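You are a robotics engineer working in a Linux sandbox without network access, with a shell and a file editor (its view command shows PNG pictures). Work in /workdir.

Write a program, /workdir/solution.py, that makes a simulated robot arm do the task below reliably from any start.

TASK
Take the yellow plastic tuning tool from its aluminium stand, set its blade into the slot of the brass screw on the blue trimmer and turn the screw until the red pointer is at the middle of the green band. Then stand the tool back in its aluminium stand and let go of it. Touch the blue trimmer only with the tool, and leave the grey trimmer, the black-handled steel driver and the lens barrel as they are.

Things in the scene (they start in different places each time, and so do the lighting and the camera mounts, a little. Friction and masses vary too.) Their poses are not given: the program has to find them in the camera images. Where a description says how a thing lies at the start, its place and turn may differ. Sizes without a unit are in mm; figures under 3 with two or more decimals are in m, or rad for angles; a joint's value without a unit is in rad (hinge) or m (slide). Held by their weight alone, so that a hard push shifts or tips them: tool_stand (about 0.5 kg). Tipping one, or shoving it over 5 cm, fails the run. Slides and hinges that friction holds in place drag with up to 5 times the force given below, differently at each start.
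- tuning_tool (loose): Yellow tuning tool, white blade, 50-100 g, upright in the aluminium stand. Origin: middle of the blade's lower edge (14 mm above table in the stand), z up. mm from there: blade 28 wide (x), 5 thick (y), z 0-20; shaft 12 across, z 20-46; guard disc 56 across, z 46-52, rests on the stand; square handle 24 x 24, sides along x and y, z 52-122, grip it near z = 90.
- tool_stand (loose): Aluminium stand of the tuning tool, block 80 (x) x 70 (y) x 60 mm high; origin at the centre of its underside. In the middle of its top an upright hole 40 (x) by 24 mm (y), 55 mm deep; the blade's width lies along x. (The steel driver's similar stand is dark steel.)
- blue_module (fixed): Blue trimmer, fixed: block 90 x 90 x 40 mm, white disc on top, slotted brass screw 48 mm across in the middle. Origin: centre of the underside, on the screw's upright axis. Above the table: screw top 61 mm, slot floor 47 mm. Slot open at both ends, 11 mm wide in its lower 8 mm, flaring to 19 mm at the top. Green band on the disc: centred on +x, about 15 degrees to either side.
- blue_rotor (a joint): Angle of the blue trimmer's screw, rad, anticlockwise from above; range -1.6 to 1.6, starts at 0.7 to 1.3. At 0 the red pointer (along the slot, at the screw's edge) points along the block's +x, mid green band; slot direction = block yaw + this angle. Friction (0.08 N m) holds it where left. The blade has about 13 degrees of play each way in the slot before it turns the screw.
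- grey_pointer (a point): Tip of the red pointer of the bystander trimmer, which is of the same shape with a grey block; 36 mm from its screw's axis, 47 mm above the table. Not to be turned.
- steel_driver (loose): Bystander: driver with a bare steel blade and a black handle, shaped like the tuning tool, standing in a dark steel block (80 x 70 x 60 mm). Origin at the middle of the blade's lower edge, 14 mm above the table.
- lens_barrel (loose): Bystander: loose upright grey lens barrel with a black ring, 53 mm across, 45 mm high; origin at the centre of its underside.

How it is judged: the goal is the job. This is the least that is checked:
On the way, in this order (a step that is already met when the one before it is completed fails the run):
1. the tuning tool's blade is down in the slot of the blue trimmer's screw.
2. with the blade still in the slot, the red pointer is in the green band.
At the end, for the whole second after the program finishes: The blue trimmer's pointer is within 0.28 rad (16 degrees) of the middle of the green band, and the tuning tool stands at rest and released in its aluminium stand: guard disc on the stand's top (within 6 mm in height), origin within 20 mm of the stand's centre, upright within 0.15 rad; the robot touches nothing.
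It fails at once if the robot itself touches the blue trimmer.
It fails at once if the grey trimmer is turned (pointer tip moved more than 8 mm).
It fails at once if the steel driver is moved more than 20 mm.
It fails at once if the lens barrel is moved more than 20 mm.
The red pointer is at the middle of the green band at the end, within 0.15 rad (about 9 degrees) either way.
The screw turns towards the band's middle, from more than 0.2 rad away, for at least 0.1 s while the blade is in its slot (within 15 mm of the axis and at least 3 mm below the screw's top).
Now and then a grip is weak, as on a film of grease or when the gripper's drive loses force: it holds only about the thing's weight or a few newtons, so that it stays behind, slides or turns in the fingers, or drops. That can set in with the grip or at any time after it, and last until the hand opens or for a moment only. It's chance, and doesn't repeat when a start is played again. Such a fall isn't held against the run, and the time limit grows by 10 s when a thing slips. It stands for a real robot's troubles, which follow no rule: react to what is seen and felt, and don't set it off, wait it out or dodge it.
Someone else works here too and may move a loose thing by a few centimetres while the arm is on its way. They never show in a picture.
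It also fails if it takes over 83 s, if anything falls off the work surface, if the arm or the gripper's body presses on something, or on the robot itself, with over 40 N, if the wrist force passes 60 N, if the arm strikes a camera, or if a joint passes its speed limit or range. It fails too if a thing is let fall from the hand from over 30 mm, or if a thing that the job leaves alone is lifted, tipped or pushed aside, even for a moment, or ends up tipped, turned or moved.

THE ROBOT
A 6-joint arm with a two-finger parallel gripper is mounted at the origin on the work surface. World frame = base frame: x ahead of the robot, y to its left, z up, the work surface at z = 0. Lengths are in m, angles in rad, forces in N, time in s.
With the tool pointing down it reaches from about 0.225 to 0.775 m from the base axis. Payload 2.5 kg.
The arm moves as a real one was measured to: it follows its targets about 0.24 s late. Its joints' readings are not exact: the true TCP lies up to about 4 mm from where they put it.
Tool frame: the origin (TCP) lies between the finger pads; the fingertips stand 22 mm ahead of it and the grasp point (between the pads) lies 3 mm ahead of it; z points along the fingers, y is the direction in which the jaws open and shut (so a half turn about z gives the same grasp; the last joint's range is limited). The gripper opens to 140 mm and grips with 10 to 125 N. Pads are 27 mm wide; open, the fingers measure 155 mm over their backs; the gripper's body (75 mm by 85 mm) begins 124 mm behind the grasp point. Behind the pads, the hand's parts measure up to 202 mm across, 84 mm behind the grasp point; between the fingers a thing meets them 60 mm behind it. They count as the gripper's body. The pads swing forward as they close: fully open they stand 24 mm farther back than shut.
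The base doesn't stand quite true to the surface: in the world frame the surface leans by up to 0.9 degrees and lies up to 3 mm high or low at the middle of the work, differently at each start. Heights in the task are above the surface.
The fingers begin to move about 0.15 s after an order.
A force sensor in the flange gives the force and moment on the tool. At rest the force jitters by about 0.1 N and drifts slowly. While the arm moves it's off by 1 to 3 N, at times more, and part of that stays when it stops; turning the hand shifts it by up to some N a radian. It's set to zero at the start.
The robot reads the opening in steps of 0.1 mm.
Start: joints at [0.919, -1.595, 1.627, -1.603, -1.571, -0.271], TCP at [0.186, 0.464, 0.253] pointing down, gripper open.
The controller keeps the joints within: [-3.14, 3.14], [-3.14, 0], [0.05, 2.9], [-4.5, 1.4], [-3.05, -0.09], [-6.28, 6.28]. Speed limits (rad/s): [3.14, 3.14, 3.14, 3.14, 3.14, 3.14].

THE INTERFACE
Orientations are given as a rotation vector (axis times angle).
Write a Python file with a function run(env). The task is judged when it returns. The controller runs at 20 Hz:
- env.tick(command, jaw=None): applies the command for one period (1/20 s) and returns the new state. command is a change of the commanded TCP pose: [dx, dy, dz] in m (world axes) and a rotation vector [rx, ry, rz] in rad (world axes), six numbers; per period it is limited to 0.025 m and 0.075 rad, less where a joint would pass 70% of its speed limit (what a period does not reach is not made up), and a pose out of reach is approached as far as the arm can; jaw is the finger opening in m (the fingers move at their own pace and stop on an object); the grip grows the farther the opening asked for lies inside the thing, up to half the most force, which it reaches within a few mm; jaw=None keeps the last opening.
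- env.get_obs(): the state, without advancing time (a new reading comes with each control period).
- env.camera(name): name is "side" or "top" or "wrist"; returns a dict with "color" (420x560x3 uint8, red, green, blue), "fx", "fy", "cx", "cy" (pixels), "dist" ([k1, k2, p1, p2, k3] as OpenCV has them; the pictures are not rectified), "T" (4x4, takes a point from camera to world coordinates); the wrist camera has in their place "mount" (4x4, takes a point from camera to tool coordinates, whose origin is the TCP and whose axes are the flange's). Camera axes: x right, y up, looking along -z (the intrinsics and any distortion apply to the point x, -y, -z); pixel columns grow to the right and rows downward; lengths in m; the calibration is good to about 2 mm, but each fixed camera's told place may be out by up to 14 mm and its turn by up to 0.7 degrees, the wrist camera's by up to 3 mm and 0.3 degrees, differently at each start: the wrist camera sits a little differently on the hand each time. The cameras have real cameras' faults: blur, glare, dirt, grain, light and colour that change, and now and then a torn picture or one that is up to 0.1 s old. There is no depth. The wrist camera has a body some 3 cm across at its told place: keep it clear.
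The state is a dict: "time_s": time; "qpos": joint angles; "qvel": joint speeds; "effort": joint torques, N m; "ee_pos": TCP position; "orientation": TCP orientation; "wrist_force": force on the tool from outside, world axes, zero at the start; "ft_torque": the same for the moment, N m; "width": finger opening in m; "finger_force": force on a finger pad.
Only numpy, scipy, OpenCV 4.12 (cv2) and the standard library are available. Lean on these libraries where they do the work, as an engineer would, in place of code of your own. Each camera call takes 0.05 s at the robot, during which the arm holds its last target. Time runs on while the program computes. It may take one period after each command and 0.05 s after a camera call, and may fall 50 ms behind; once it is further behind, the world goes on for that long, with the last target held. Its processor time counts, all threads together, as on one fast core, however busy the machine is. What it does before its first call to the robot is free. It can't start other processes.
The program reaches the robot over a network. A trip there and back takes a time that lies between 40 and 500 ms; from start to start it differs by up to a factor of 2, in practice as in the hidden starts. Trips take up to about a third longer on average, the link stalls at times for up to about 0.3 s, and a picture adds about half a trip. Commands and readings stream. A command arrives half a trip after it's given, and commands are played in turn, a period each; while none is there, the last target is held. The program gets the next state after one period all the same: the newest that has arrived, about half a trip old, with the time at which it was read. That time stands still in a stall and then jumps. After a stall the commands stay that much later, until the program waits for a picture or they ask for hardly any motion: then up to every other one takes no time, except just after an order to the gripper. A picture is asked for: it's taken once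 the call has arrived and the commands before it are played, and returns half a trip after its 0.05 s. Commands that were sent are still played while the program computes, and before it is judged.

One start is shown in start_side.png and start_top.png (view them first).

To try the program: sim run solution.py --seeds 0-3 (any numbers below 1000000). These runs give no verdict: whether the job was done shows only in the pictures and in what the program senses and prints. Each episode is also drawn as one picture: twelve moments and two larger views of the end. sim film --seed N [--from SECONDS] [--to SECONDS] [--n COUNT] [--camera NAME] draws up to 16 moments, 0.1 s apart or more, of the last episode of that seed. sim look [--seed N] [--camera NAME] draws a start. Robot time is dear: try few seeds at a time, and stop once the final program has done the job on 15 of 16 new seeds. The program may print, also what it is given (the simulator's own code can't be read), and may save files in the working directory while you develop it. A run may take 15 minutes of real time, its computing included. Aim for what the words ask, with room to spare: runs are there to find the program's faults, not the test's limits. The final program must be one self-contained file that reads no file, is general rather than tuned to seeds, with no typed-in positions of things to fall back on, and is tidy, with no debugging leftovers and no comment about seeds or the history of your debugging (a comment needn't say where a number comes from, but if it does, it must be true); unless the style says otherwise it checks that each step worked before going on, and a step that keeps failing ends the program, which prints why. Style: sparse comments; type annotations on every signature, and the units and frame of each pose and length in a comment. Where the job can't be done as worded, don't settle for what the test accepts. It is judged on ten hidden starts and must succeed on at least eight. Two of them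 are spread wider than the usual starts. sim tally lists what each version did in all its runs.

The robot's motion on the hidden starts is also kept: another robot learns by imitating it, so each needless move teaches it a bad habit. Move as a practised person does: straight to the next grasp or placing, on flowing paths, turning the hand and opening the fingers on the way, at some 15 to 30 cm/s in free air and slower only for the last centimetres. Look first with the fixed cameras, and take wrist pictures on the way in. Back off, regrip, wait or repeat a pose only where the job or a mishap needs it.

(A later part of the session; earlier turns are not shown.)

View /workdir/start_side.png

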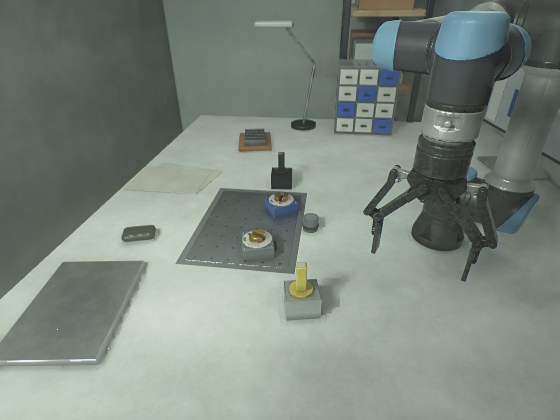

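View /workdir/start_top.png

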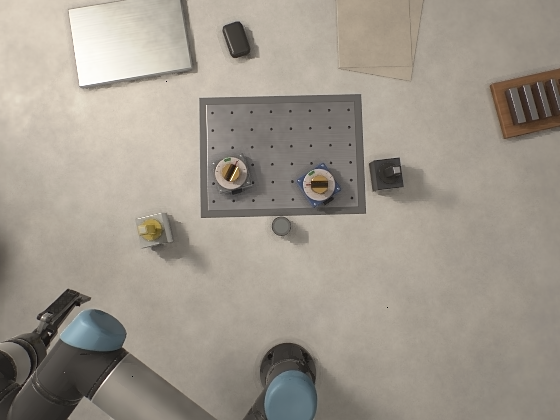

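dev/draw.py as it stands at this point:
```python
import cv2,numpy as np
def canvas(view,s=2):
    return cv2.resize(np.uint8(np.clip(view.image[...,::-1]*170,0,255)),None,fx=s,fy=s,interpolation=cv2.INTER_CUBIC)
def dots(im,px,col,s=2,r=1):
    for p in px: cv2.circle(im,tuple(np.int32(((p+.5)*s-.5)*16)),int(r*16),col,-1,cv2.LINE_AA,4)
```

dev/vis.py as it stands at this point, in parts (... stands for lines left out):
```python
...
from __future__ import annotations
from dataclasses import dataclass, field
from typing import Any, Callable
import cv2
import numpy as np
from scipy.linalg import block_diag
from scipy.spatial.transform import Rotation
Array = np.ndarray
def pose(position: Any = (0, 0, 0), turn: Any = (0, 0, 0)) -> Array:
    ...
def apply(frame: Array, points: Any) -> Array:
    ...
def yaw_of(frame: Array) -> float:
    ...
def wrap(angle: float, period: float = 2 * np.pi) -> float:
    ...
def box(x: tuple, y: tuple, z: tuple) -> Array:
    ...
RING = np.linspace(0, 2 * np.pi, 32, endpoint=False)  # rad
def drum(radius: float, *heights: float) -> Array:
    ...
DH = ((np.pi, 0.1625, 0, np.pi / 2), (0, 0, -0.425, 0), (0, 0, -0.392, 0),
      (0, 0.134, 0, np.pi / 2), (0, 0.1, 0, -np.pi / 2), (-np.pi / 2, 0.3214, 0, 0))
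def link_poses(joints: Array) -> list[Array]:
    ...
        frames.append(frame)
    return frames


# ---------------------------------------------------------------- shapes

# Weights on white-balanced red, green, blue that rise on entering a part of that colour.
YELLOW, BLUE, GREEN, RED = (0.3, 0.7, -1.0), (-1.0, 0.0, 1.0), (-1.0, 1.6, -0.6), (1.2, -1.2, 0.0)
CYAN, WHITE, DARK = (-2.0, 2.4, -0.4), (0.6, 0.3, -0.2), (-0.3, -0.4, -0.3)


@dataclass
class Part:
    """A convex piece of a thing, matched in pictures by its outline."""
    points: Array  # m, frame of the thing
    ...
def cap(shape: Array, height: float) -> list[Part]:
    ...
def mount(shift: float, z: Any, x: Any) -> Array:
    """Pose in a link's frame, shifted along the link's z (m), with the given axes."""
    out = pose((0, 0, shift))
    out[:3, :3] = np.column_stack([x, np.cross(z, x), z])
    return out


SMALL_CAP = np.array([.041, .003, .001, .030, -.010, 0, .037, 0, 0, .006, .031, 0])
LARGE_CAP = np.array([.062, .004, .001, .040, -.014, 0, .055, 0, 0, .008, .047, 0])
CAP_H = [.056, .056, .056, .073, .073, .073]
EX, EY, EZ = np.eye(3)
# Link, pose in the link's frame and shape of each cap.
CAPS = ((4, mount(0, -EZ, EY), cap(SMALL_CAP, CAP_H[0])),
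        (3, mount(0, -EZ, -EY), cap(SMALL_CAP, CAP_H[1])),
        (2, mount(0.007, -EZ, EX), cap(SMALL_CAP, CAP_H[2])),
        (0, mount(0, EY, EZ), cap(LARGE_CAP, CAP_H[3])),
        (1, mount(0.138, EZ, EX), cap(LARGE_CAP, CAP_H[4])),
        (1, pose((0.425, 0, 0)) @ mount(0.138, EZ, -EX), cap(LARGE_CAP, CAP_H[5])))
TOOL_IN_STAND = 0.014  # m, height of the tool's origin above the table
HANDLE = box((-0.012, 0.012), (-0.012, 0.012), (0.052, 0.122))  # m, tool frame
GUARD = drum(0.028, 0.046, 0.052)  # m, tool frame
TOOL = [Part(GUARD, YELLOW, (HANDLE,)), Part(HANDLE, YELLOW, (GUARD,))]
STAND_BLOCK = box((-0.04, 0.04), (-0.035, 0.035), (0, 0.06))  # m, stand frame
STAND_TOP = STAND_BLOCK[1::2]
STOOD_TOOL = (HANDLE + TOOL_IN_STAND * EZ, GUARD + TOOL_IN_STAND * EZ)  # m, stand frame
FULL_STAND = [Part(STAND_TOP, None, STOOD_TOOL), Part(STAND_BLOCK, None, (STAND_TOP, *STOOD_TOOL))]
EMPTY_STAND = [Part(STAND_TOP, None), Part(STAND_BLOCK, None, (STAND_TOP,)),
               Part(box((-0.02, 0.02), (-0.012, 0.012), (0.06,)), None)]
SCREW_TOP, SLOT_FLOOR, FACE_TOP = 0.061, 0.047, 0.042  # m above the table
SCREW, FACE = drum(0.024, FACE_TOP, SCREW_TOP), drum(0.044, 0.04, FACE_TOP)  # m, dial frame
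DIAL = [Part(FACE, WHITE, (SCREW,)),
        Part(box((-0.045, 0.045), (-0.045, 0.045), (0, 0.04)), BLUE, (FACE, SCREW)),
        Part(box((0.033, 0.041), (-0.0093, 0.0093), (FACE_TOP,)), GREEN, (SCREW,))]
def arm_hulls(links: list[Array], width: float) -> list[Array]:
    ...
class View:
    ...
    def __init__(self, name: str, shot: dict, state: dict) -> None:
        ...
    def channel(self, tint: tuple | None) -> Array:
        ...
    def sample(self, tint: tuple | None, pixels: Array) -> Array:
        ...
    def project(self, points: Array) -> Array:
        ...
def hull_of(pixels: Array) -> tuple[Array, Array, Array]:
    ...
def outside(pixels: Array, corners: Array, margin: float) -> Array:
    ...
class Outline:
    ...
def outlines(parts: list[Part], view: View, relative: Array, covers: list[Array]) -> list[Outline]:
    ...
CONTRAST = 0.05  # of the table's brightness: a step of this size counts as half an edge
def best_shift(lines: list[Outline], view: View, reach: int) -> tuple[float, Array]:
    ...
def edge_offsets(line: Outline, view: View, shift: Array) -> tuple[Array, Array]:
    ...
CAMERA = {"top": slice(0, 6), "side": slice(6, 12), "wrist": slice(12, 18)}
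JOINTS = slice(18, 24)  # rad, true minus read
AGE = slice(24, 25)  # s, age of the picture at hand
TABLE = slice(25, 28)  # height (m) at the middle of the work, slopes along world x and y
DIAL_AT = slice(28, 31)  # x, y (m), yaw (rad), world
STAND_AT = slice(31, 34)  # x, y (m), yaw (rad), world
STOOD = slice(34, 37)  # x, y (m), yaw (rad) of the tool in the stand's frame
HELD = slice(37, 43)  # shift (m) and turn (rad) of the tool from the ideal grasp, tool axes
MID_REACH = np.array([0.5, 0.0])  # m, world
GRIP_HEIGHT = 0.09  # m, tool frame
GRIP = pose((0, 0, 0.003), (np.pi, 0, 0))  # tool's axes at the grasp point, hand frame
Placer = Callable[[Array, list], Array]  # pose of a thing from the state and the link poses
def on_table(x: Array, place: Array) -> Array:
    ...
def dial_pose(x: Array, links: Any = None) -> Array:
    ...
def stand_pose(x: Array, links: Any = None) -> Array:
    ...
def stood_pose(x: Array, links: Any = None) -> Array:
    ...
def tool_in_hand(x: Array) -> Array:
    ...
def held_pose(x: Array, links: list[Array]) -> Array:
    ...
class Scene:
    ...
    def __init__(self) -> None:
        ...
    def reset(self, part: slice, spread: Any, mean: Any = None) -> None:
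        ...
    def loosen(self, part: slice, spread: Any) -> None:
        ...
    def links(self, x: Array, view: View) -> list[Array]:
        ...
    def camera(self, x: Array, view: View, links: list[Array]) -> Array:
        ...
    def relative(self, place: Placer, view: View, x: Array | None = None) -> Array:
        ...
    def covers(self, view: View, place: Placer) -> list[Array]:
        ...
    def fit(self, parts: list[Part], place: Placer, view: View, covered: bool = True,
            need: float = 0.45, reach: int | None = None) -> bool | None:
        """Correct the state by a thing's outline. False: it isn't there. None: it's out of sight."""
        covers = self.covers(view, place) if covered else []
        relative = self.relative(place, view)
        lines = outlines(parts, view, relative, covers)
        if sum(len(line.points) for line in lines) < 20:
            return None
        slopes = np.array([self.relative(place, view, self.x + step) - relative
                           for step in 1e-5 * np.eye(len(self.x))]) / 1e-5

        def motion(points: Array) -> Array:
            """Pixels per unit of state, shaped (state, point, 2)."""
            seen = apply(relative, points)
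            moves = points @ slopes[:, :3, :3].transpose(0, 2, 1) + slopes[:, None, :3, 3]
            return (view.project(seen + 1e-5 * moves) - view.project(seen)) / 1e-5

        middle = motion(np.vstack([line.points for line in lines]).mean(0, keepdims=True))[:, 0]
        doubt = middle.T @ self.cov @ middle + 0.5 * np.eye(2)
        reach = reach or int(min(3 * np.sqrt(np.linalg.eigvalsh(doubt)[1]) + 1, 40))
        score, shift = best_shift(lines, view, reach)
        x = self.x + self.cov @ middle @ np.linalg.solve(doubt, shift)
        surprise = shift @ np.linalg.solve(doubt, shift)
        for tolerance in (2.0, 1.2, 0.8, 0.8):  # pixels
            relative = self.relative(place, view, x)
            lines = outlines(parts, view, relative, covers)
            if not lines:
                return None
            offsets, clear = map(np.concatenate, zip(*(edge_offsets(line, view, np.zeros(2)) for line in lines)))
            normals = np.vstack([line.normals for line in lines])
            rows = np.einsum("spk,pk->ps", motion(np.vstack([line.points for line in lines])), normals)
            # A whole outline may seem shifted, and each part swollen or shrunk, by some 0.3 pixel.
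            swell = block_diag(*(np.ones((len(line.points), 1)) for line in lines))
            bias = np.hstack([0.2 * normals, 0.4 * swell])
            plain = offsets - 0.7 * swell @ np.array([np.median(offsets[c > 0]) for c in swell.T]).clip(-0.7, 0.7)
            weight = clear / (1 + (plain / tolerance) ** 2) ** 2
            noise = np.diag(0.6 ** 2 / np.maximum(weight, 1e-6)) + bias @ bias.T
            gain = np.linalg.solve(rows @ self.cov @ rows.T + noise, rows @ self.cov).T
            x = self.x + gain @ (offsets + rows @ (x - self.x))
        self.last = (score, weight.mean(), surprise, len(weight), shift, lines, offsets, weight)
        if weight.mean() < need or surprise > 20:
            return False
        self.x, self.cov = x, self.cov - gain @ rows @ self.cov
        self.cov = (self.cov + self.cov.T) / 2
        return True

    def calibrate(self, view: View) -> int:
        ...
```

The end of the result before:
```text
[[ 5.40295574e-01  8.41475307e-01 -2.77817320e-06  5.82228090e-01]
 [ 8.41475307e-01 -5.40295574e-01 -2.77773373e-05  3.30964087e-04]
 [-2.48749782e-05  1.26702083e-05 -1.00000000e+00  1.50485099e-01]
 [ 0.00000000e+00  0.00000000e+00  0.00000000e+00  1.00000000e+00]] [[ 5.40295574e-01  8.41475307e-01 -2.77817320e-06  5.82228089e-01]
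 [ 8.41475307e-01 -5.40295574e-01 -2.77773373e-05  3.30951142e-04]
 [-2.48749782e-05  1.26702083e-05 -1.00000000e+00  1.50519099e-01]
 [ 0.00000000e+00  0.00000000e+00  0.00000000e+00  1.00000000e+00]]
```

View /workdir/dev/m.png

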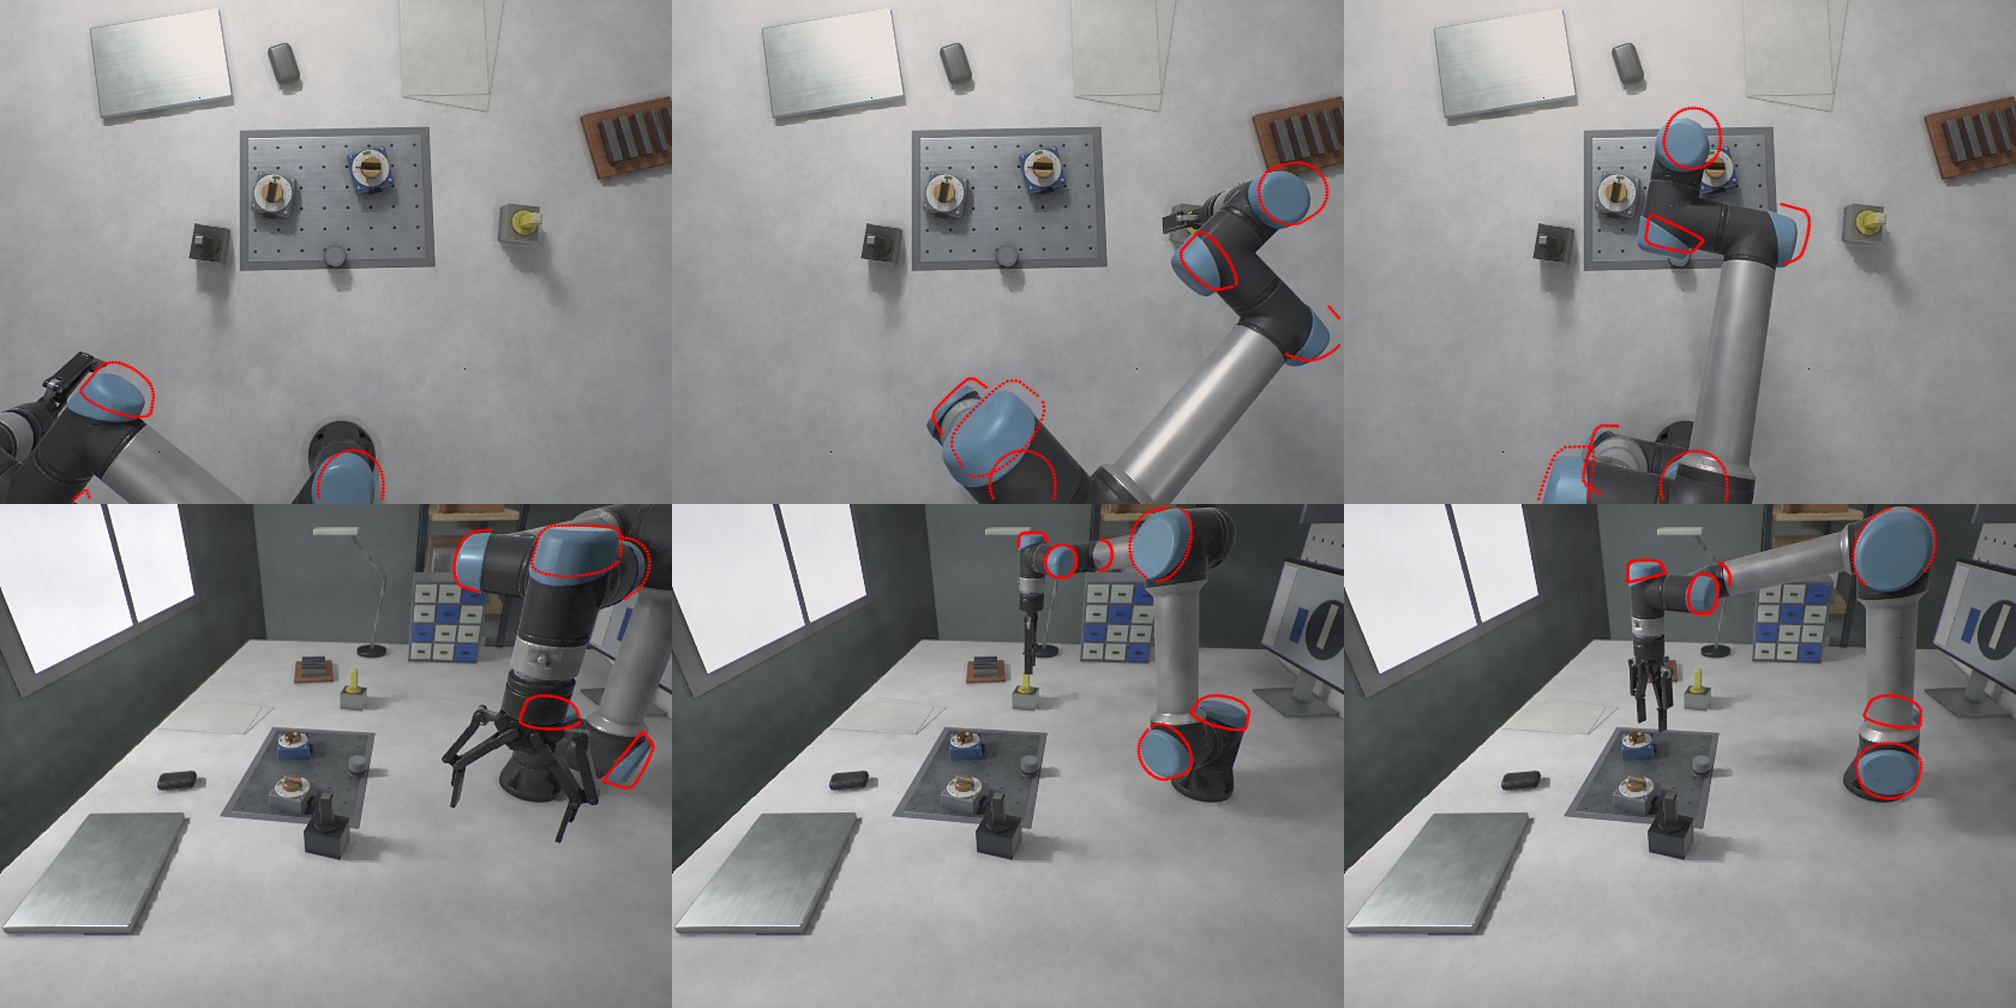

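```bash
cd /workdir; cat > dev/capfit.py <<'E'
import sys;sys.path.insert(0,'dev')
import vis;from vis import *;from draw import *;import pickle,time,glob
from scipy.optimize import least_squares
from scipy.sparse import lil_matrix
def load(files):
    S=[]
    for f in files:
        d=pickle.load(open(f,'rb')); pics=d[1]
        S.append([View(p[0],p[1],p[3]) for p in pics if p[0]!='wrist' and np.abs(p[3]['qvel']).max()<.03])
    return S
def shapes(g): return [cap(g[:12] if k<3 else g[12:24],g[24+k]) for k in range(6)]
def rel(sc,v,k):
    l=sc.links(sc.x,v); return np.linalg.solve(sc.camera(sc.x,v,l),l[CAPS[k][0]]@CAPS[k][1])
def wide(line,v,R):
    st=np.arange(-R-1,R+1.1,.25); pr=v.sample(line.tint,line.pixels[:,None]+st[:,None]*line.normals[:,None])
    f=pr[:,:-8]-pr[:,8:]; k=f.argmax(1); top=f.max(1)
    return st[4:-4][k],(top>.07)&(k>0)&(k<f.shape[1]-1)
IDX=np.r_[0:12,18:24]
def run(S,g,scs,sched):
  for R in sched:
    M=[];sh=shapes(g)
    for s,(V,sc) in enumerate(zip(S,scs)):
        for v in V:
            for k in range(6):
                for l in outlines(sh[k],v,rel(sc,v,k),[]):
                    if R>2: o,ok=wide(l,v,R)
                    else: o,c=edge_offsets(l,v,np.zeros(2)); ok=c>.65
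                    if ok.sum()>12 and ok.mean()>.5: M.append((s,v,k,(l.pixels+o[:,None]*l.normals)[ok]))
    sig=np.sqrt(np.diag(Scene().cov))[IDX]; g0=np.r_[SMALL_CAP,LARGE_CAP,CAP_H]
    def res(p,per=False):
        sh=shapes(p[:30]);out=[]
        for s,sc in enumerate(scs): sc.x[IDX]=p[30+18*s:48+18*s]
        for s,v,k,pts in M:
            c=v.project(apply(rel(scs[s],v,k),sh[k][0].points));o,n,_=hull_of(c)
            out.append((pts@n.T-(c[o]*n).sum(1)).max(1))
        if per: return out
        out=np.concatenate(out);f=max(R/4,.4)
        return np.r_[np.sign(out)*np.sqrt(np.log1p((out/f)**2))*f,(p[:30]-g0)/.006,p[30:]/np.tile(sig,len(S))*1.5]
    p=np.r_[g,np.concatenate([sc.x[IDX] for sc in scs])]
    n=sum(len(m[3]) for m in M);sp=lil_matrix((n+len(p),len(p)));i=0
    for s,v,k,pts in M:
        sp[i:i+len(pts),:30]=1;sp[i:i+len(pts),30+18*s:48+18*s]=1;i+=len(pts)
    sp[n:,:]=np.eye(len(p))
    from scipy.optimize._numdiff import approx_derivative,group_columns
    grp=group_columns(sp)
    r=least_squares(res,p,jac=lambda p:approx_derivative(res,p,method='2-point',abs_step=2e-5,sparsity=(sp,grp)).toarray(),x_scale=.001,max_nfev=6);g=r.x[:30]
    o=res(r.x,True);print(R,n,len(M),np.median(np.abs(np.concatenate(o))).round(3),[round(float(np.median(np.abs(np.concatenate([a for a,m in zip(o,M) if m[2]==k])))),2) for k in range(6)],flush=True)
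  return g,M
if __name__=='__main__':
    S=load(sys.argv[1:]);scs=[Scene() for _ in S]
    g,M=run(S,np.r_[SMALL_CAP,LARGE_CAP,CAP_H],scs,[14,10,6,4,3,2,2,2])
    print(g[:12].round(4).tolist(),g[12:24].round(4).tolist(),g[24:].round(4).tolist(),sep='\n')
    for sc in scs: print((sc.x[IDX]*1e3).round(1))
    ims=[]
    for v in S[0]:
        im=canvas(v,1.2)
        for k in range(6):
            for l in outlines(shapes(g)[k],v,rel(scs[0],v,k),[]): dots(im,l.pixels,(0,0,255),1.2,.6)
        ims.append(im)
    cv2.imwrite('dev/m.png',np.vstack([np.hstack(ims[0:6:2]),np.hstack(ims[1:6:2])]))
E
time python3 dev/capfit.py data/p1_1.pkl data/p1_2.pkl
```

View /workdir/dev/m.png

```text
14 1946 45 0.319 [0.26, 0.22, 0.23, 0.28, 0.46, 0.53]
10 2063 46 0.287 [0.24, 0.21, 0.29, 0.31, 0.43, 0.46]
6 2043 46 0.255 [0.24, 0.23, 0.24, 0.29, 0.33, 0.3]
4 2075 46 0.252 [0.24, 0.24, 0.25, 0.26, 0.35, 0.27]
3 2056 46 0.248 [0.24, 0.24, 0.25, 0.23, 0.28, 0.25]
2 1565 37 0.191 [0.16, 0.14, 0.21, 0.22, 0.28, 0.2]
2 1548 37 0.19 [0.15, 0.14, 0.22, 0.23, 0.27, 0.19]
2 1550 37 0.195 [0.15, 0.14, 0.21, 0.25, 0.26, 0.2]
[0.039, 0.0004, -0.0, 0.033, -0.0152, -0.0001, 0.0362, 0.0021, 0.0, 0.0068, 0.0293, 0.0039]
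[0.0599, 0.0001, 0.0, 0.0322, -0.0268, -0.0003, 0.0536, -0.0001, -0.0029, 0.0125, 0.045, 0.0145]
[0.0564, 0.0556, 0.056, 0.066, 0.0678, 0.0656]
[ 9.4 -6.9 -4.9  3.6  7.5  2.1  2.2 -1.2 -3.7  0.8 -3.4 -0.2  0.  -1.6
 -0.4  0.1  0.   0. ]
[ 2.   7.8  3.4 -2.1  0.5 -5.8  0.4 -1.1 -4.1  9.7 -1.   6.6 -0.2 -0.9
 -0.3 -0.1 -0.   0. ]

real	0m27.867s
user	0m39.974s
sys	0m0.152s
```

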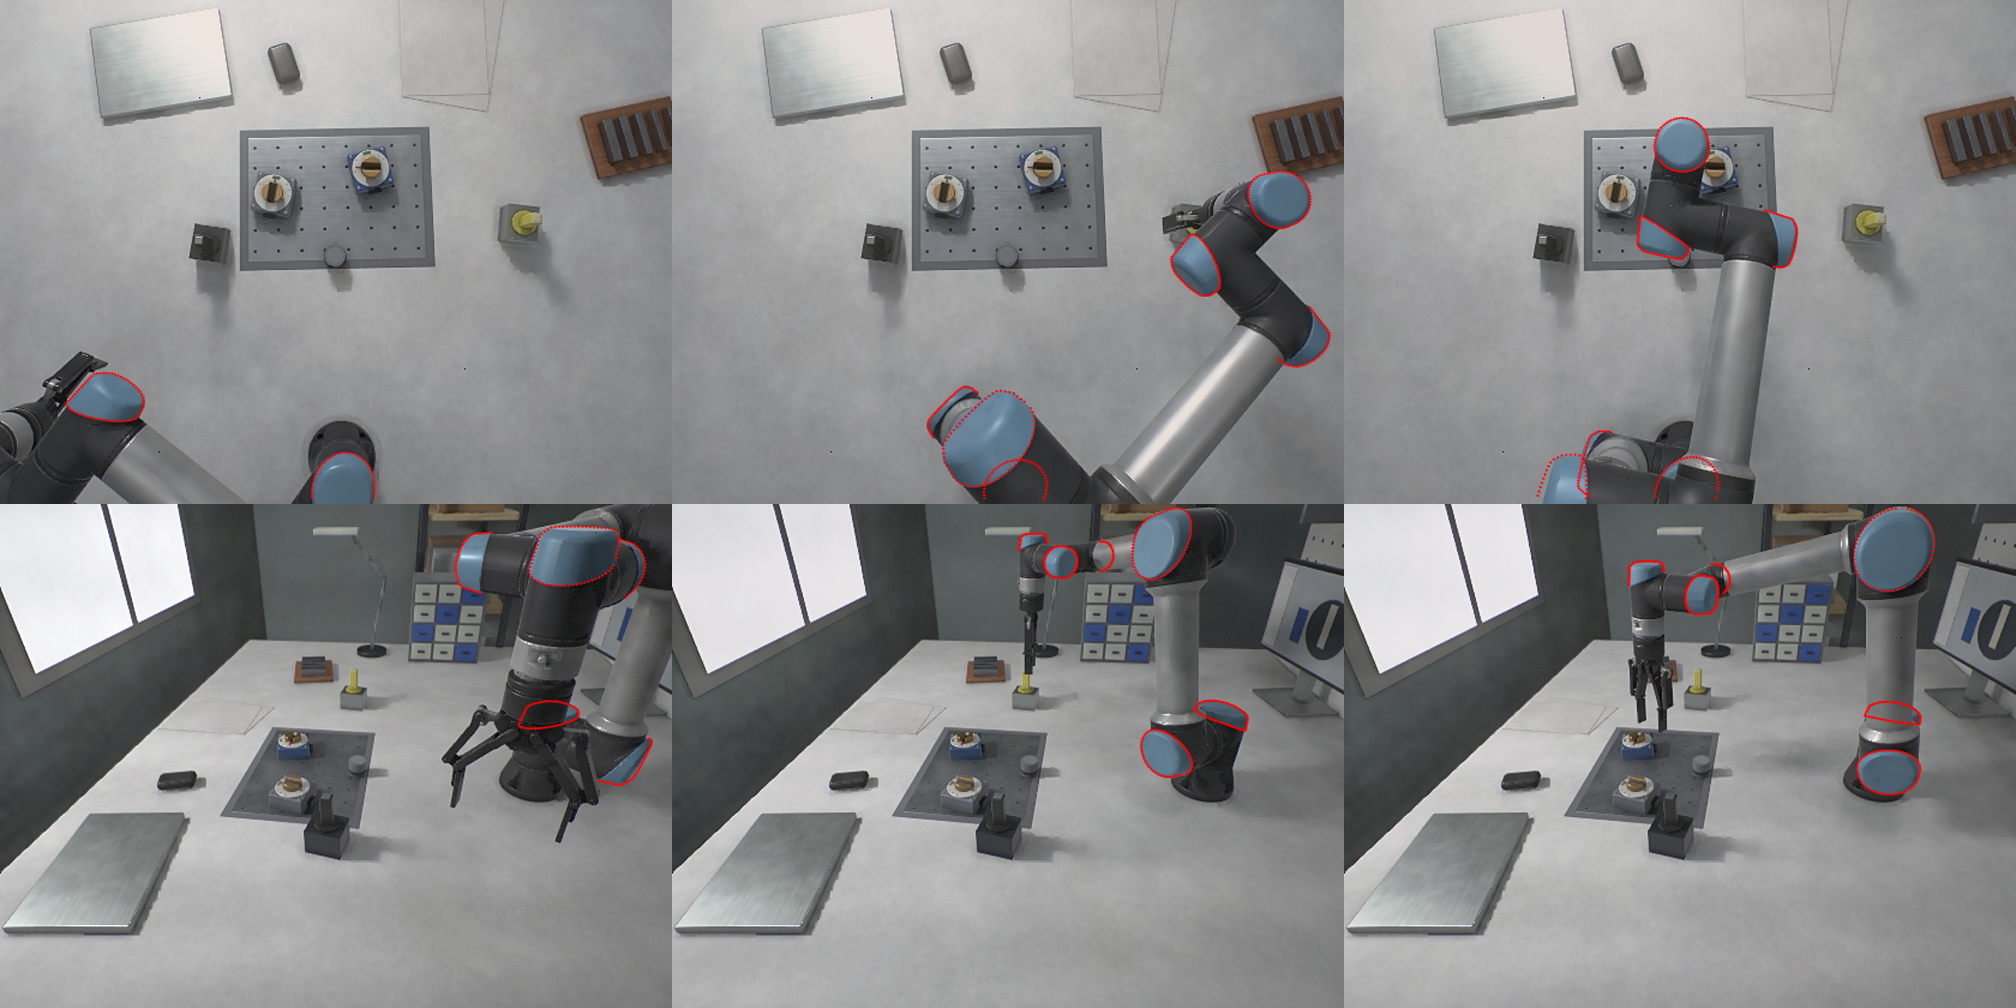

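```bash
cd /workdir; for c in top side; do for s in $(seq 24 79); do f=$(sim look --seed $s --camera $c | awk '{print $2}'); mv $f looks/${c}_$s.png; done; done
python3 - <<'E'
s=open('dev/vis.py').read()
s=s.replace("[.041, .003, .001, .030, -.010, 0, .037, 0, 0, .006, .031, 0]","[0.039, 0.0004, -0.0, 0.033, -0.0152, -0.0001, 0.0362, 0.0021, 0.0, 0.0068, 0.0293, 0.0039]")
s=s.replace("[.062, .004, .001, .040, -.014, 0, .055, 0, 0, .008, .047, 0]","[0.0599, 0.0001, 0.0, 0.0322, -0.0268, -0.0003, 0.0536, -0.0001, -0.0029, 0.0125, 0.045, 0.0145]")
s=s.replace("[.056, .056, .056, .073, .073, .073]","[0.0564, 0.0556, 0.056, 0.066, 0.0678, 0.0656]")
s=s.replace("(1.2, -1.2, 0.0)","(1.0, -1.7, 0.7)")
s+='''
    def pixels(self, view: View, points: Array) -> Array:
        """Pixels of world points (m)."""
        return view.project(apply(self.relative(lambda x, links: np.eye(4), view), points))

    def colour_map(self, view: View, tint: tuple, places: Array, probes: Array) -> Array:
        """Mean tint at probes (m, world axes) round each of places (m, world)."""
        pixels = self.pixels(view, places[:, None] + probes)
        inside = ((pixels > 0) & (pixels < view.size - 1)).all(2)
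        return (np.maximum(view.sample(tint, pixels), 0) * inside).mean(1)

    def strongest(self, maps: Callable[[Array], list[Array]]) -> Array:
        """The x, y (m, world) within reach at which all of the colour maps are high."""
        x, y = np.mgrid[0.1:0.8:0.012, -0.7:0.7:0.012].reshape(2, -1)
        places = np.column_stack([x, y, 0 * x])[(np.hypot(x, y) > 0.25) & (np.hypot(x, y) < 0.8)]
        scores = np.prod([m + 0.15 * m.max() for m in maps(places)], axis=0)
        return places[scores.argmax(), :2]

    def find_dial(self, top: View, side: View) -> bool:
        corners = drum(0.051, 0.04)[::2]
        walls = drum(0.035, 0.015)[::4]
        screw = drum(0.016, SCREW_TOP)[::4]
        guess = self.strongest(lambda places: [self.colour_map(top, DEEP_BLUE, places, corners),
                                               self.colour_map(side, DEEP_BLUE, places, walls),
                                               self.colour_map(top, YELLOW, places, screw)])
        self.reset(DIAL_AT, (0.008, 0.008, 0.05), (*guess, 0))
        if not self.fit(DIAL[:1], dial_pose, top, commit=False):
            return False
        yaws = np.arange(-np.pi, np.pi, 0.02)
        band = np.array([(0.037, y, FACE_TOP) for y in (-0.008, -0.004, 0, 0.004, 0.008)])
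        tips = np.array([(a * r, b * r, 0.04) for a in (-1, 1) for b in (-1, 1) for r in (0.034, 0.043)])
        score = self.turn_map(top, GREEN, band, yaws) + self.turn_map(top, BLUE, tips, yaws)
        self.x[DIAL_AT][2] = yaws[score.argmax()]
        seen = self.fit(DIAL, dial_pose, top)
        self.fit(DIAL, dial_pose, side)
        return bool(seen)

    def turn_samples(self, view: View, tint: tuple | None, points: Array, angles: Array) -> Array:
        """Tint at points (m, dial frame) turned about the screw's axis by each of angles (rad)."""
        c, s = np.cos(angles)[:, None], np.sin(angles)[:, None]
        x, y, z = points.T
        turned = np.stack([c * x - s * y, s * x + c * y, z + 0 * c], -1)
        return view.sample(tint, view.project(apply(self.relative(dial_pose, view), turned)))

    def turn_map(self, view: View, tint: tuple, points: Array, angles: Array) -> Array:
        return self.turn_samples(view, tint, points, angles).mean(1)

    def slot_angle(self, view: View, angles: Array) -> tuple[float, float]:
        grid = np.array([(x, y, 0.055) for y in np.linspace(-0.012, 0.012, 17) for x in np.linspace(-0.014, 0.014, 11)])
        across = self.turn_samples(view, None, grid, angles).reshape(len(angles), 17, 11).mean(2)
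        score = (np.diff(across) ** 2).sum(1)
        return float(angles[score.argmax()]), float(score.max())

    def pointer_angle(self, view: View, angles: Array) -> tuple[float, float]:
        needle = np.array([(x, y, SLOT_FLOOR) for x in np.linspace(0.027, 0.035, 5) for y in (-0.001, 0.001)])
        red = np.maximum(self.turn_samples(view, RED, needle, angles), 0).mean(1)
        weight = np.maximum(red - 0.6 * red.max(), 0) * (np.abs(angles - angles[red.argmax()]) < 0.15) + 1e-9
        return float(weight @ angles / weight.sum()), float(red.max() - np.median(red))

    def find_tool(self, top: View, side: View) -> bool:
        guard = drum(0.02, 0.066)[::4]
        handle = np.array([(0, 0, z) for z in np.linspace(0.07, 0.13, 5)])
        guess = self.strongest(lambda places: [self.colour_map(top, LEMON, places, guard),
                                               self.colour_map(side, LEMON, places, handle)])
        self.reset(STAND_AT, (0.008, 0.008, 0.05), (*guess, 0))
        self.reset(STOOD, (0.001, 0.001, 0.02), 0)
        if not any([self.fit(TOOL, stood_pose, view, need=0.3, commit=False) for view in (top, side)]):
            return False
        self.turn_stand(FULL_STAND, [top, side], np.arange(-1.55, 1.56, 0.1), 1)
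        seen = [self.fit(TOOL, stood_pose, view) for view in (top, side)]
        for view in (top, side):
            self.fit(FULL_STAND, stand_pose, view, need=0.25)
        return any(seen)

    def turn_stand(self, parts: list[Part], views: list[View], yaws: Array, reach: int) -> None:
        """Set the stand's yaw to that of yaws (rad, world) at which its outline matches best."""
        scores = np.zeros(len(yaws))
        for view in views:
            covers = self.covers(view, stand_pose)
            level = self.relative(stand_pose, view) @ pose(turn=(0, 0, -self.x[STAND_AT][2]))
            for k, yaw in enumerate(yaws):
                scores[k] += best_shift(outlines(parts, view, level @ pose(turn=(0, 0, yaw)), covers), view, reach)[0]
        self.scores = scores
        self.x[STAND_AT][2] = yaws[scores.argmax()]
'''
s=s.replace("CYAN, WHITE,","DEEP_BLUE, LEMON = (0.0, -1.0, 1.0), (-1.0, 2.0, -1.0)\nCYAN, WHITE,")
s=s.replace("reach: int | None = None) ->","reach: int | None = None, commit: bool = True) ->")
s=s.replace("""        self.x, self.cov = x, self.cov - gain @ rows @ self.cov
        self.cov = (self.cov + self.cov.T) / 2
""","""        self.x = x
        if commit:
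            self.cov = self.cov - gain @ rows @ self.cov
            self.cov = (self.cov + self.cov.T) / 2
""")
open('dev/vis.py','w').write(s)
E
cat > dev/t2.py <<'E'
import os;os.environ['OPENBLAS_NUM_THREADS']='1'
import sys;sys.path.insert(0,'dev')
from vis import *;from draw import *;import pickle,time
cv2.setNumThreads(1)
log,pics=pickle.load(open('data/p1_1.pkl','rb'));_,pics2=pickle.load(open('data/p1_2.pkl','rb'))
of=Scene.fit;T=[]
def fit(self,parts,place,view,*a,**k):
    r=of(self,parts,place,view,*a,**k); T.append('%s%s:%s'%(view.name[0],place.__name__[:3].strip('<'),'-' if r is None else ('%.2f'%self.last[1])[1:]+('' if r else '!%d'%self.last[2]))); return r
Scene.fit=fit
tiles=[]
def tile(sc,v,items,r):
    im=canvas(v,4)
    for parts,pl in items:
        for l in outlines(parts,v,sc.relative(pl,v),sc.covers(v,pl)): dots(im,l.pixels,(0,0,255),4,.8)
    c=v.project(apply(sc.relative(pl,v),[0,0,.055]))*4
    return cv2.getRectSubPix(im,(r,r),tuple(map(float,c)))
a,b=map(int,sys.argv[1:3])
for s in range(a,b):
    V=[]
    for k,n in enumerate(('top','side')):
        c=dict(pics[k][1]);c['color']=cv2.imread('looks/%s_%d.png'%(n,s))[...,::-1].copy();V.append(View(n,c,dict(pics[0][2],qvel=np.zeros(6))))
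    sc=Scene();sc.reset(slice(0,12),([.02]*3+[.02]*3)*2);T.clear();t=time.process_time()
    for v in V: sc.calibrate(v)
    t1=time.process_time()
    d=sc.find_dial(*V);t2=time.process_time();f=sc.find_tool(*V);t3=time.process_time()
    A=np.arange(.2,1.8,.02)
    sl,po=sc.slot_angle(V[0],A),sc.pointer_angle(V[0],A)
    k=sc.scores.argmax() if f else 0
    print(s,d,f,'dial',sc.x[DIAL_AT].round(2),'stand',sc.x[STAND_AT].round(2),'sl %.2f po %.2f (%.2f)'%(sl[0],po[0],po[1]),'amb %.2f/%.2f'%(sc.scores[k],max(sc.scores[(k+15)%32],sc.scores[(k+16)%32],sc.scores[(k+17)%32])),'t %.2f %.2f %.2f'%(t1-t,t2-t1,t3-t2),'\n      ',' '.join(T))
    tl=np.hstack([tile(sc,v,it,200) for it in ([(DIAL,dial_pose)],[(TOOL,stood_pose),(FULL_STAND,stand_pose)]) for v in V]);cv2.putText(tl,str(s),(3,15),0,.5,(0,255,255));tiles.append(tl)
cv2.imwrite('dev/m.png',np.vstack([np.hstack(tiles[i:i+2]) for i in range(0,min(len(tiles),20),2)]))
E
python3 dev/t2.py 0 20
```

View /workdir/dev/m.png

```text
0 True True dial [ 0.56  0.1  -0.49] stand [0.53 0.42 0.27] sl 1.10 po 1.10 (0.07) amb 1.23/0.83 t 0.07 0.08 0.22 
       tla:- tla:- tla:.55 tla:.63 tla:- tla:- sla:.75 sla:.69 sla:.63 sla:.18!0 sla:- sla:.36 tdia:.84 tdia:.55 sdia:.70 tsto:.61 ssto:.69 tsto:.62 ssto:.76 tsta:.56 ssta:.61
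1 True True dial [ 0.65 -0.09  0.21] stand [ 0.51 -0.43 -0.14] sl 1.30 po 1.29 (0.07) amb 1.24/1.05 t 0.06 0.08 0.21 
       tla:- tla:- tla:.61 tla:.59 tla:- tla:- sla:.66 sla:.53 sla:.71 sla:.11!0 sla:- sla:.31!2 tdia:.84 tdia:.59 sdia:.63 tsto:.70 ssto:.79 tsto:.70 ssto:.72 tsta:.53 ssta:.73
2 True True dial [ 0.65  0.07 -0.07] stand [ 0.49 -0.31 -0.05] sl 0.82 po 0.77 (0.10) amb 1.23/1.03 t 0.06 0.08 0.21 
       tla:- tla:- tla:.57 tla:.54 tla:- tla:- sla:.81 sla:.60 sla:.72 sla:.21!0 sla:- sla:.37 tdia:.89 tdia:.59 sdia:.61 tsto:.71 ssto:.74 tsto:.71 ssto:.72 tsta:.53 ssta:.74
3 True True dial [ 0.6  -0.17  0.22] stand [ 0.5   0.24 -0.05] sl 1.14 po 1.16 (0.08) amb 1.20/0.93 t 0.06 0.07 0.21 
       tla:- tla:- tla:.49 tla:.55 tla:- tla:- sla:.79 sla:.59 sla:.75 sla:.24!0 sla:- sla:.34!1 tdia:.86 tdia:.63 sdia:.63 tsto:.82 ssto:.68 tsto:.82 ssto:.68 tsta:.60 ssta:.60
4 True True dial [ 0.61  0.03 -0.3 ] stand [ 0.63 -0.27 -0.06] sl 0.86 po 0.84 (0.06) amb 1.04/0.82 t 0.08 0.09 0.23 
       tla:- tla:- tla:.36 tla:.53 tla:- tla:- sla:.73 sla:.71 sla:.69 sla:.08!4 sla:- sla:.32!1 tdia:.88 tdia:.62 sdia:.65 tsto:.74 ssto:.68 tsto:.73 ssto:.67 tsta:.47 ssta:.47
5 True True dial [ 0.59 -0.12  0.06] stand [ 0.61  0.27 -0.06] sl 0.72 po 0.73 (0.08) amb 1.06/0.96 t 0.06 0.08 0.23 
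       tla:- tla:- tla:.50 tla:.51 tla:- tla:- sla:.69 sla:.51 sla:.74 sla:.20!0 sla:- sla:.28!0 tdia:.89 tdia:.64 sdia:.64 tsto:.65 ssto:.69 tsto:.66 ssto:.67 tsta:.39 ssta:.52
6 True True dial [0.48 0.18 0.37] stand [ 0.5  -0.32 -0.39] sl 0.96 po 0.94 (0.08) amb 1.08/0.90 t 0.05 0.07 0.20 
       tla:- tla:- tla:.52 tla:.52 tla:- tla:- sla:.70 sla:.58 sla:.54 sla:.09!0 sla:- sla:.36 tdia:.83 tdia:.56 sdia:.61 tsto:.69 ssto:.74 tsto:.71 ssto:.75 tsta:.32 ssta:.60
7 True True dial [ 0.48 -0.14 -0.05] stand [ 0.46  0.16 -0.19] sl 1.04 po 1.02 (0.07) amb 1.17/0.99 t 0.05 0.07 0.20 
       tla:- tla:- tla:.50 tla:.58 tla:- tla:- sla:.43 sla:.05!24 sla:.57 sla:.22!22 sla:- sla:.26!21 tdia:.87 tdia:.64 sdia:.60 tsto:.82 ssto:.77 tsto:.82 ssto:.76 tsta:.49 ssta:.37
8 True True dial [ 0.68  0.03 -0.04] stand [ 0.49  0.33 -0.26] sl 1.00 po 0.98 (0.07) amb 1.20/0.92 t 0.06 0.07 0.21 
       tla:- tla:- tla:.45 tla:.60 tla:- tla:- sla:.73 sla:.71 sla:.68 sla:.06!0 sla:- sla:.38 tdia:.88 tdia:.59 sdia:.60 tsto:.73 ssto:.83 tsto:.73 ssto:.76 tsta:.50 ssta:.73
9 True True dial [ 0.51 -0.15 -0.03] stand [ 0.42 -0.35 -0.39] sl 0.74 po 0.79 (0.09) amb 1.23/1.00 t 0.05 0.07 0.21 
       tla:- tla:- tla:.50 tla:.53 tla:- tla:- sla:.71 sla:.43 sla:.75 sla:.08!0 sla:- sla:.27!2 tdia:.88 tdia:.63 sdia:.66 tsto:.68 ssto:.70 tsto:.70 ssto:.69 tsta:.53 ssta:.77
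10 True True dial [0.59 0.12 0.04] stand [ 0.44 -0.37  0.05] sl 1.14 po 1.11 (0.10) amb 1.17/0.99 t 0.06 0.08 0.21 
       tla:- tla:- tla:.55 tla:.58 tla:- tla:- sla:.79 sla:.65 sla:.67 sla:.06!0 sla:- sla:.33!2 tdia:.89 tdia:.63 sdia:.66 tsto:.76 ssto:.78 tsto:.76 ssto:.72 tsta:.51 ssta:.77
11 True True dial [ 0.65  0.03 -0.88] stand [ 0.4  -0.29  0.13] sl 0.78 po 0.76 (0.04) amb 0.92/0.75 t 0.06 0.07 0.21 
       tla:- tla:- tla:.40 tla:.39 tla:- tla:- sla:.78 sla:.61 sla:.68 sla:.13!0 sla:- sla:.33!2 tdia:.82 tdia:.53 sdia:.61 tsto:.46 ssto:.76 tsto:.45!0 ssto:.77 tsta:.18!0 ssta:.75
12 True True dial [ 0.48 -0.09 -0.31] stand [ 0.59  0.14 -0.33] sl 0.82 po 0.84 (0.09) amb 1.08/0.93 t 0.06 0.07 0.20 
       tla:- tla:- tla:.60 tla:.57 tla:- tla:- sla:.67 sla:.49 sla:.75 sla:.25!0 sla:- sla:.31!0 tdia:.89 tdia:.63 sdia:.55 tsto:.85 ssto:.77 tsto:.85 ssto:.74 tsta:.43 ssta:.35
13 True True dial [ 0.66 -0.04 -0.16] stand [ 0.6   0.24 -0.34] sl 0.78 po 0.78 (0.08) amb 1.28/1.05 t 0.05 0.08 0.23 
       tla:- tla:- tla:.44 tla:.48 tla:- tla:- sla:.71 sla:.43 sla:.72 sla:.17!0 sla:- sla:.34!0 tdia:.87 tdia:.59 sdia:.62 tsto:.71 ssto:.69 tsto:.69 ssto:.64 tsta:.53 ssta:.60
14 True True dial [ 0.67 -0.05  0.14] stand [0.47 0.38 0.12] sl 0.72 po 0.73 (0.09) amb 1.11/0.81 t 0.06 0.08 0.22 
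       tla:- tla:- tla:.53 tla:.55 tla:- tla:- sla:.73 sla:.49 sla:.69 sla:.20!0 sla:- sla:.26!0 tdia:.89 tdia:.61 sdia:.51 tsto:.66 ssto:.69 tsto:.66 ssto:.74 tsta:.44 ssta:.65
15 True True dial [ 0.56  0.1  -0.43] stand [ 0.48 -0.41  0.04] sl 1.18 po 1.18 (0.08) amb 1.29/1.04 t 0.05 0.07 0.21 
       tla:- tla:- tla:.58 tla:.61 tla:- tla:- sla:.46 sla:.46 sla:.78 sla:.15!1 sla:- sla:.32!5 tdia:.80 tdia:.52 sdia:.57 tsto:.69 ssto:.76 tsto:.69 ssto:.74 tsta:.64 ssta:.77
16 True True dial [ 0.48 -0.08  0.03] stand [ 0.63  0.3  -0.28] sl 1.06 po 1.05 (0.08) amb 0.99/0.85 t 0.06 0.07 0.21 
       tla:- tla:- tla:.50 tla:.50 tla:- tla:- sla:.69 sla:.44 sla:.73 sla:.04!6 sla:- sla:.28!1 tdia:.87 tdia:.65 sdia:.68 tsto:.68 ssto:.62 tsto:.69 ssto:.62 tsta:.48 ssta:.36
17 True True dial [ 0.61  0.11 -0.03] stand [ 0.47  0.22 -0.34] sl 1.22 po 1.24 (0.09) amb 1.14/0.97 t 0.05 0.07 0.23 
       tla:- tla:- tla:.52 tla:.54 tla:- tla:- sla:.44 sla:.61 sla:.57 sla:.17!8 sla:- sla:.34!3 tdia:.91 tdia:.63 sdia:.66 tsto:.82 ssto:.78 tsto:.83 ssto:.79 tsta:.36 ssta:.63
18 True True dial [ 0.54 -0.05 -0.57] stand [ 0.56 -0.19  0.33] sl 1.06 po 1.03 (0.09) amb 1.06/0.94 t 0.06 0.07 0.20 
       tla:- tla:- tla:.59 tla:.67 tla:- tla:- sla:.72 sla:.43 sla:.79 sla:.24!0 sla:- sla:.36 tdia:.90 tdia:.61 sdia:.61 tsto:.80 ssto:.74 tsto:.81 ssto:.73 tsta:.41 ssta:.46
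19 True True dial [ 0.65 -0.11 -0.67] stand [ 0.55 -0.3  -0.07] sl 1.10 po 1.11 (0.06) amb 1.17/0.93 t 0.06 0.08 0.32 
       tla:- tla:- tla:.54 tla:.56 tla:- tla:- sla:.81 sla:.60 sla:.61 sla:.18!0 sla:- sla:.32!2 tdia:.89 tdia:.63 sdia:.72 tsto:.72 ssto:.73 tsto:.73 ssto:.68 tsta:.53 ssta:.69
```

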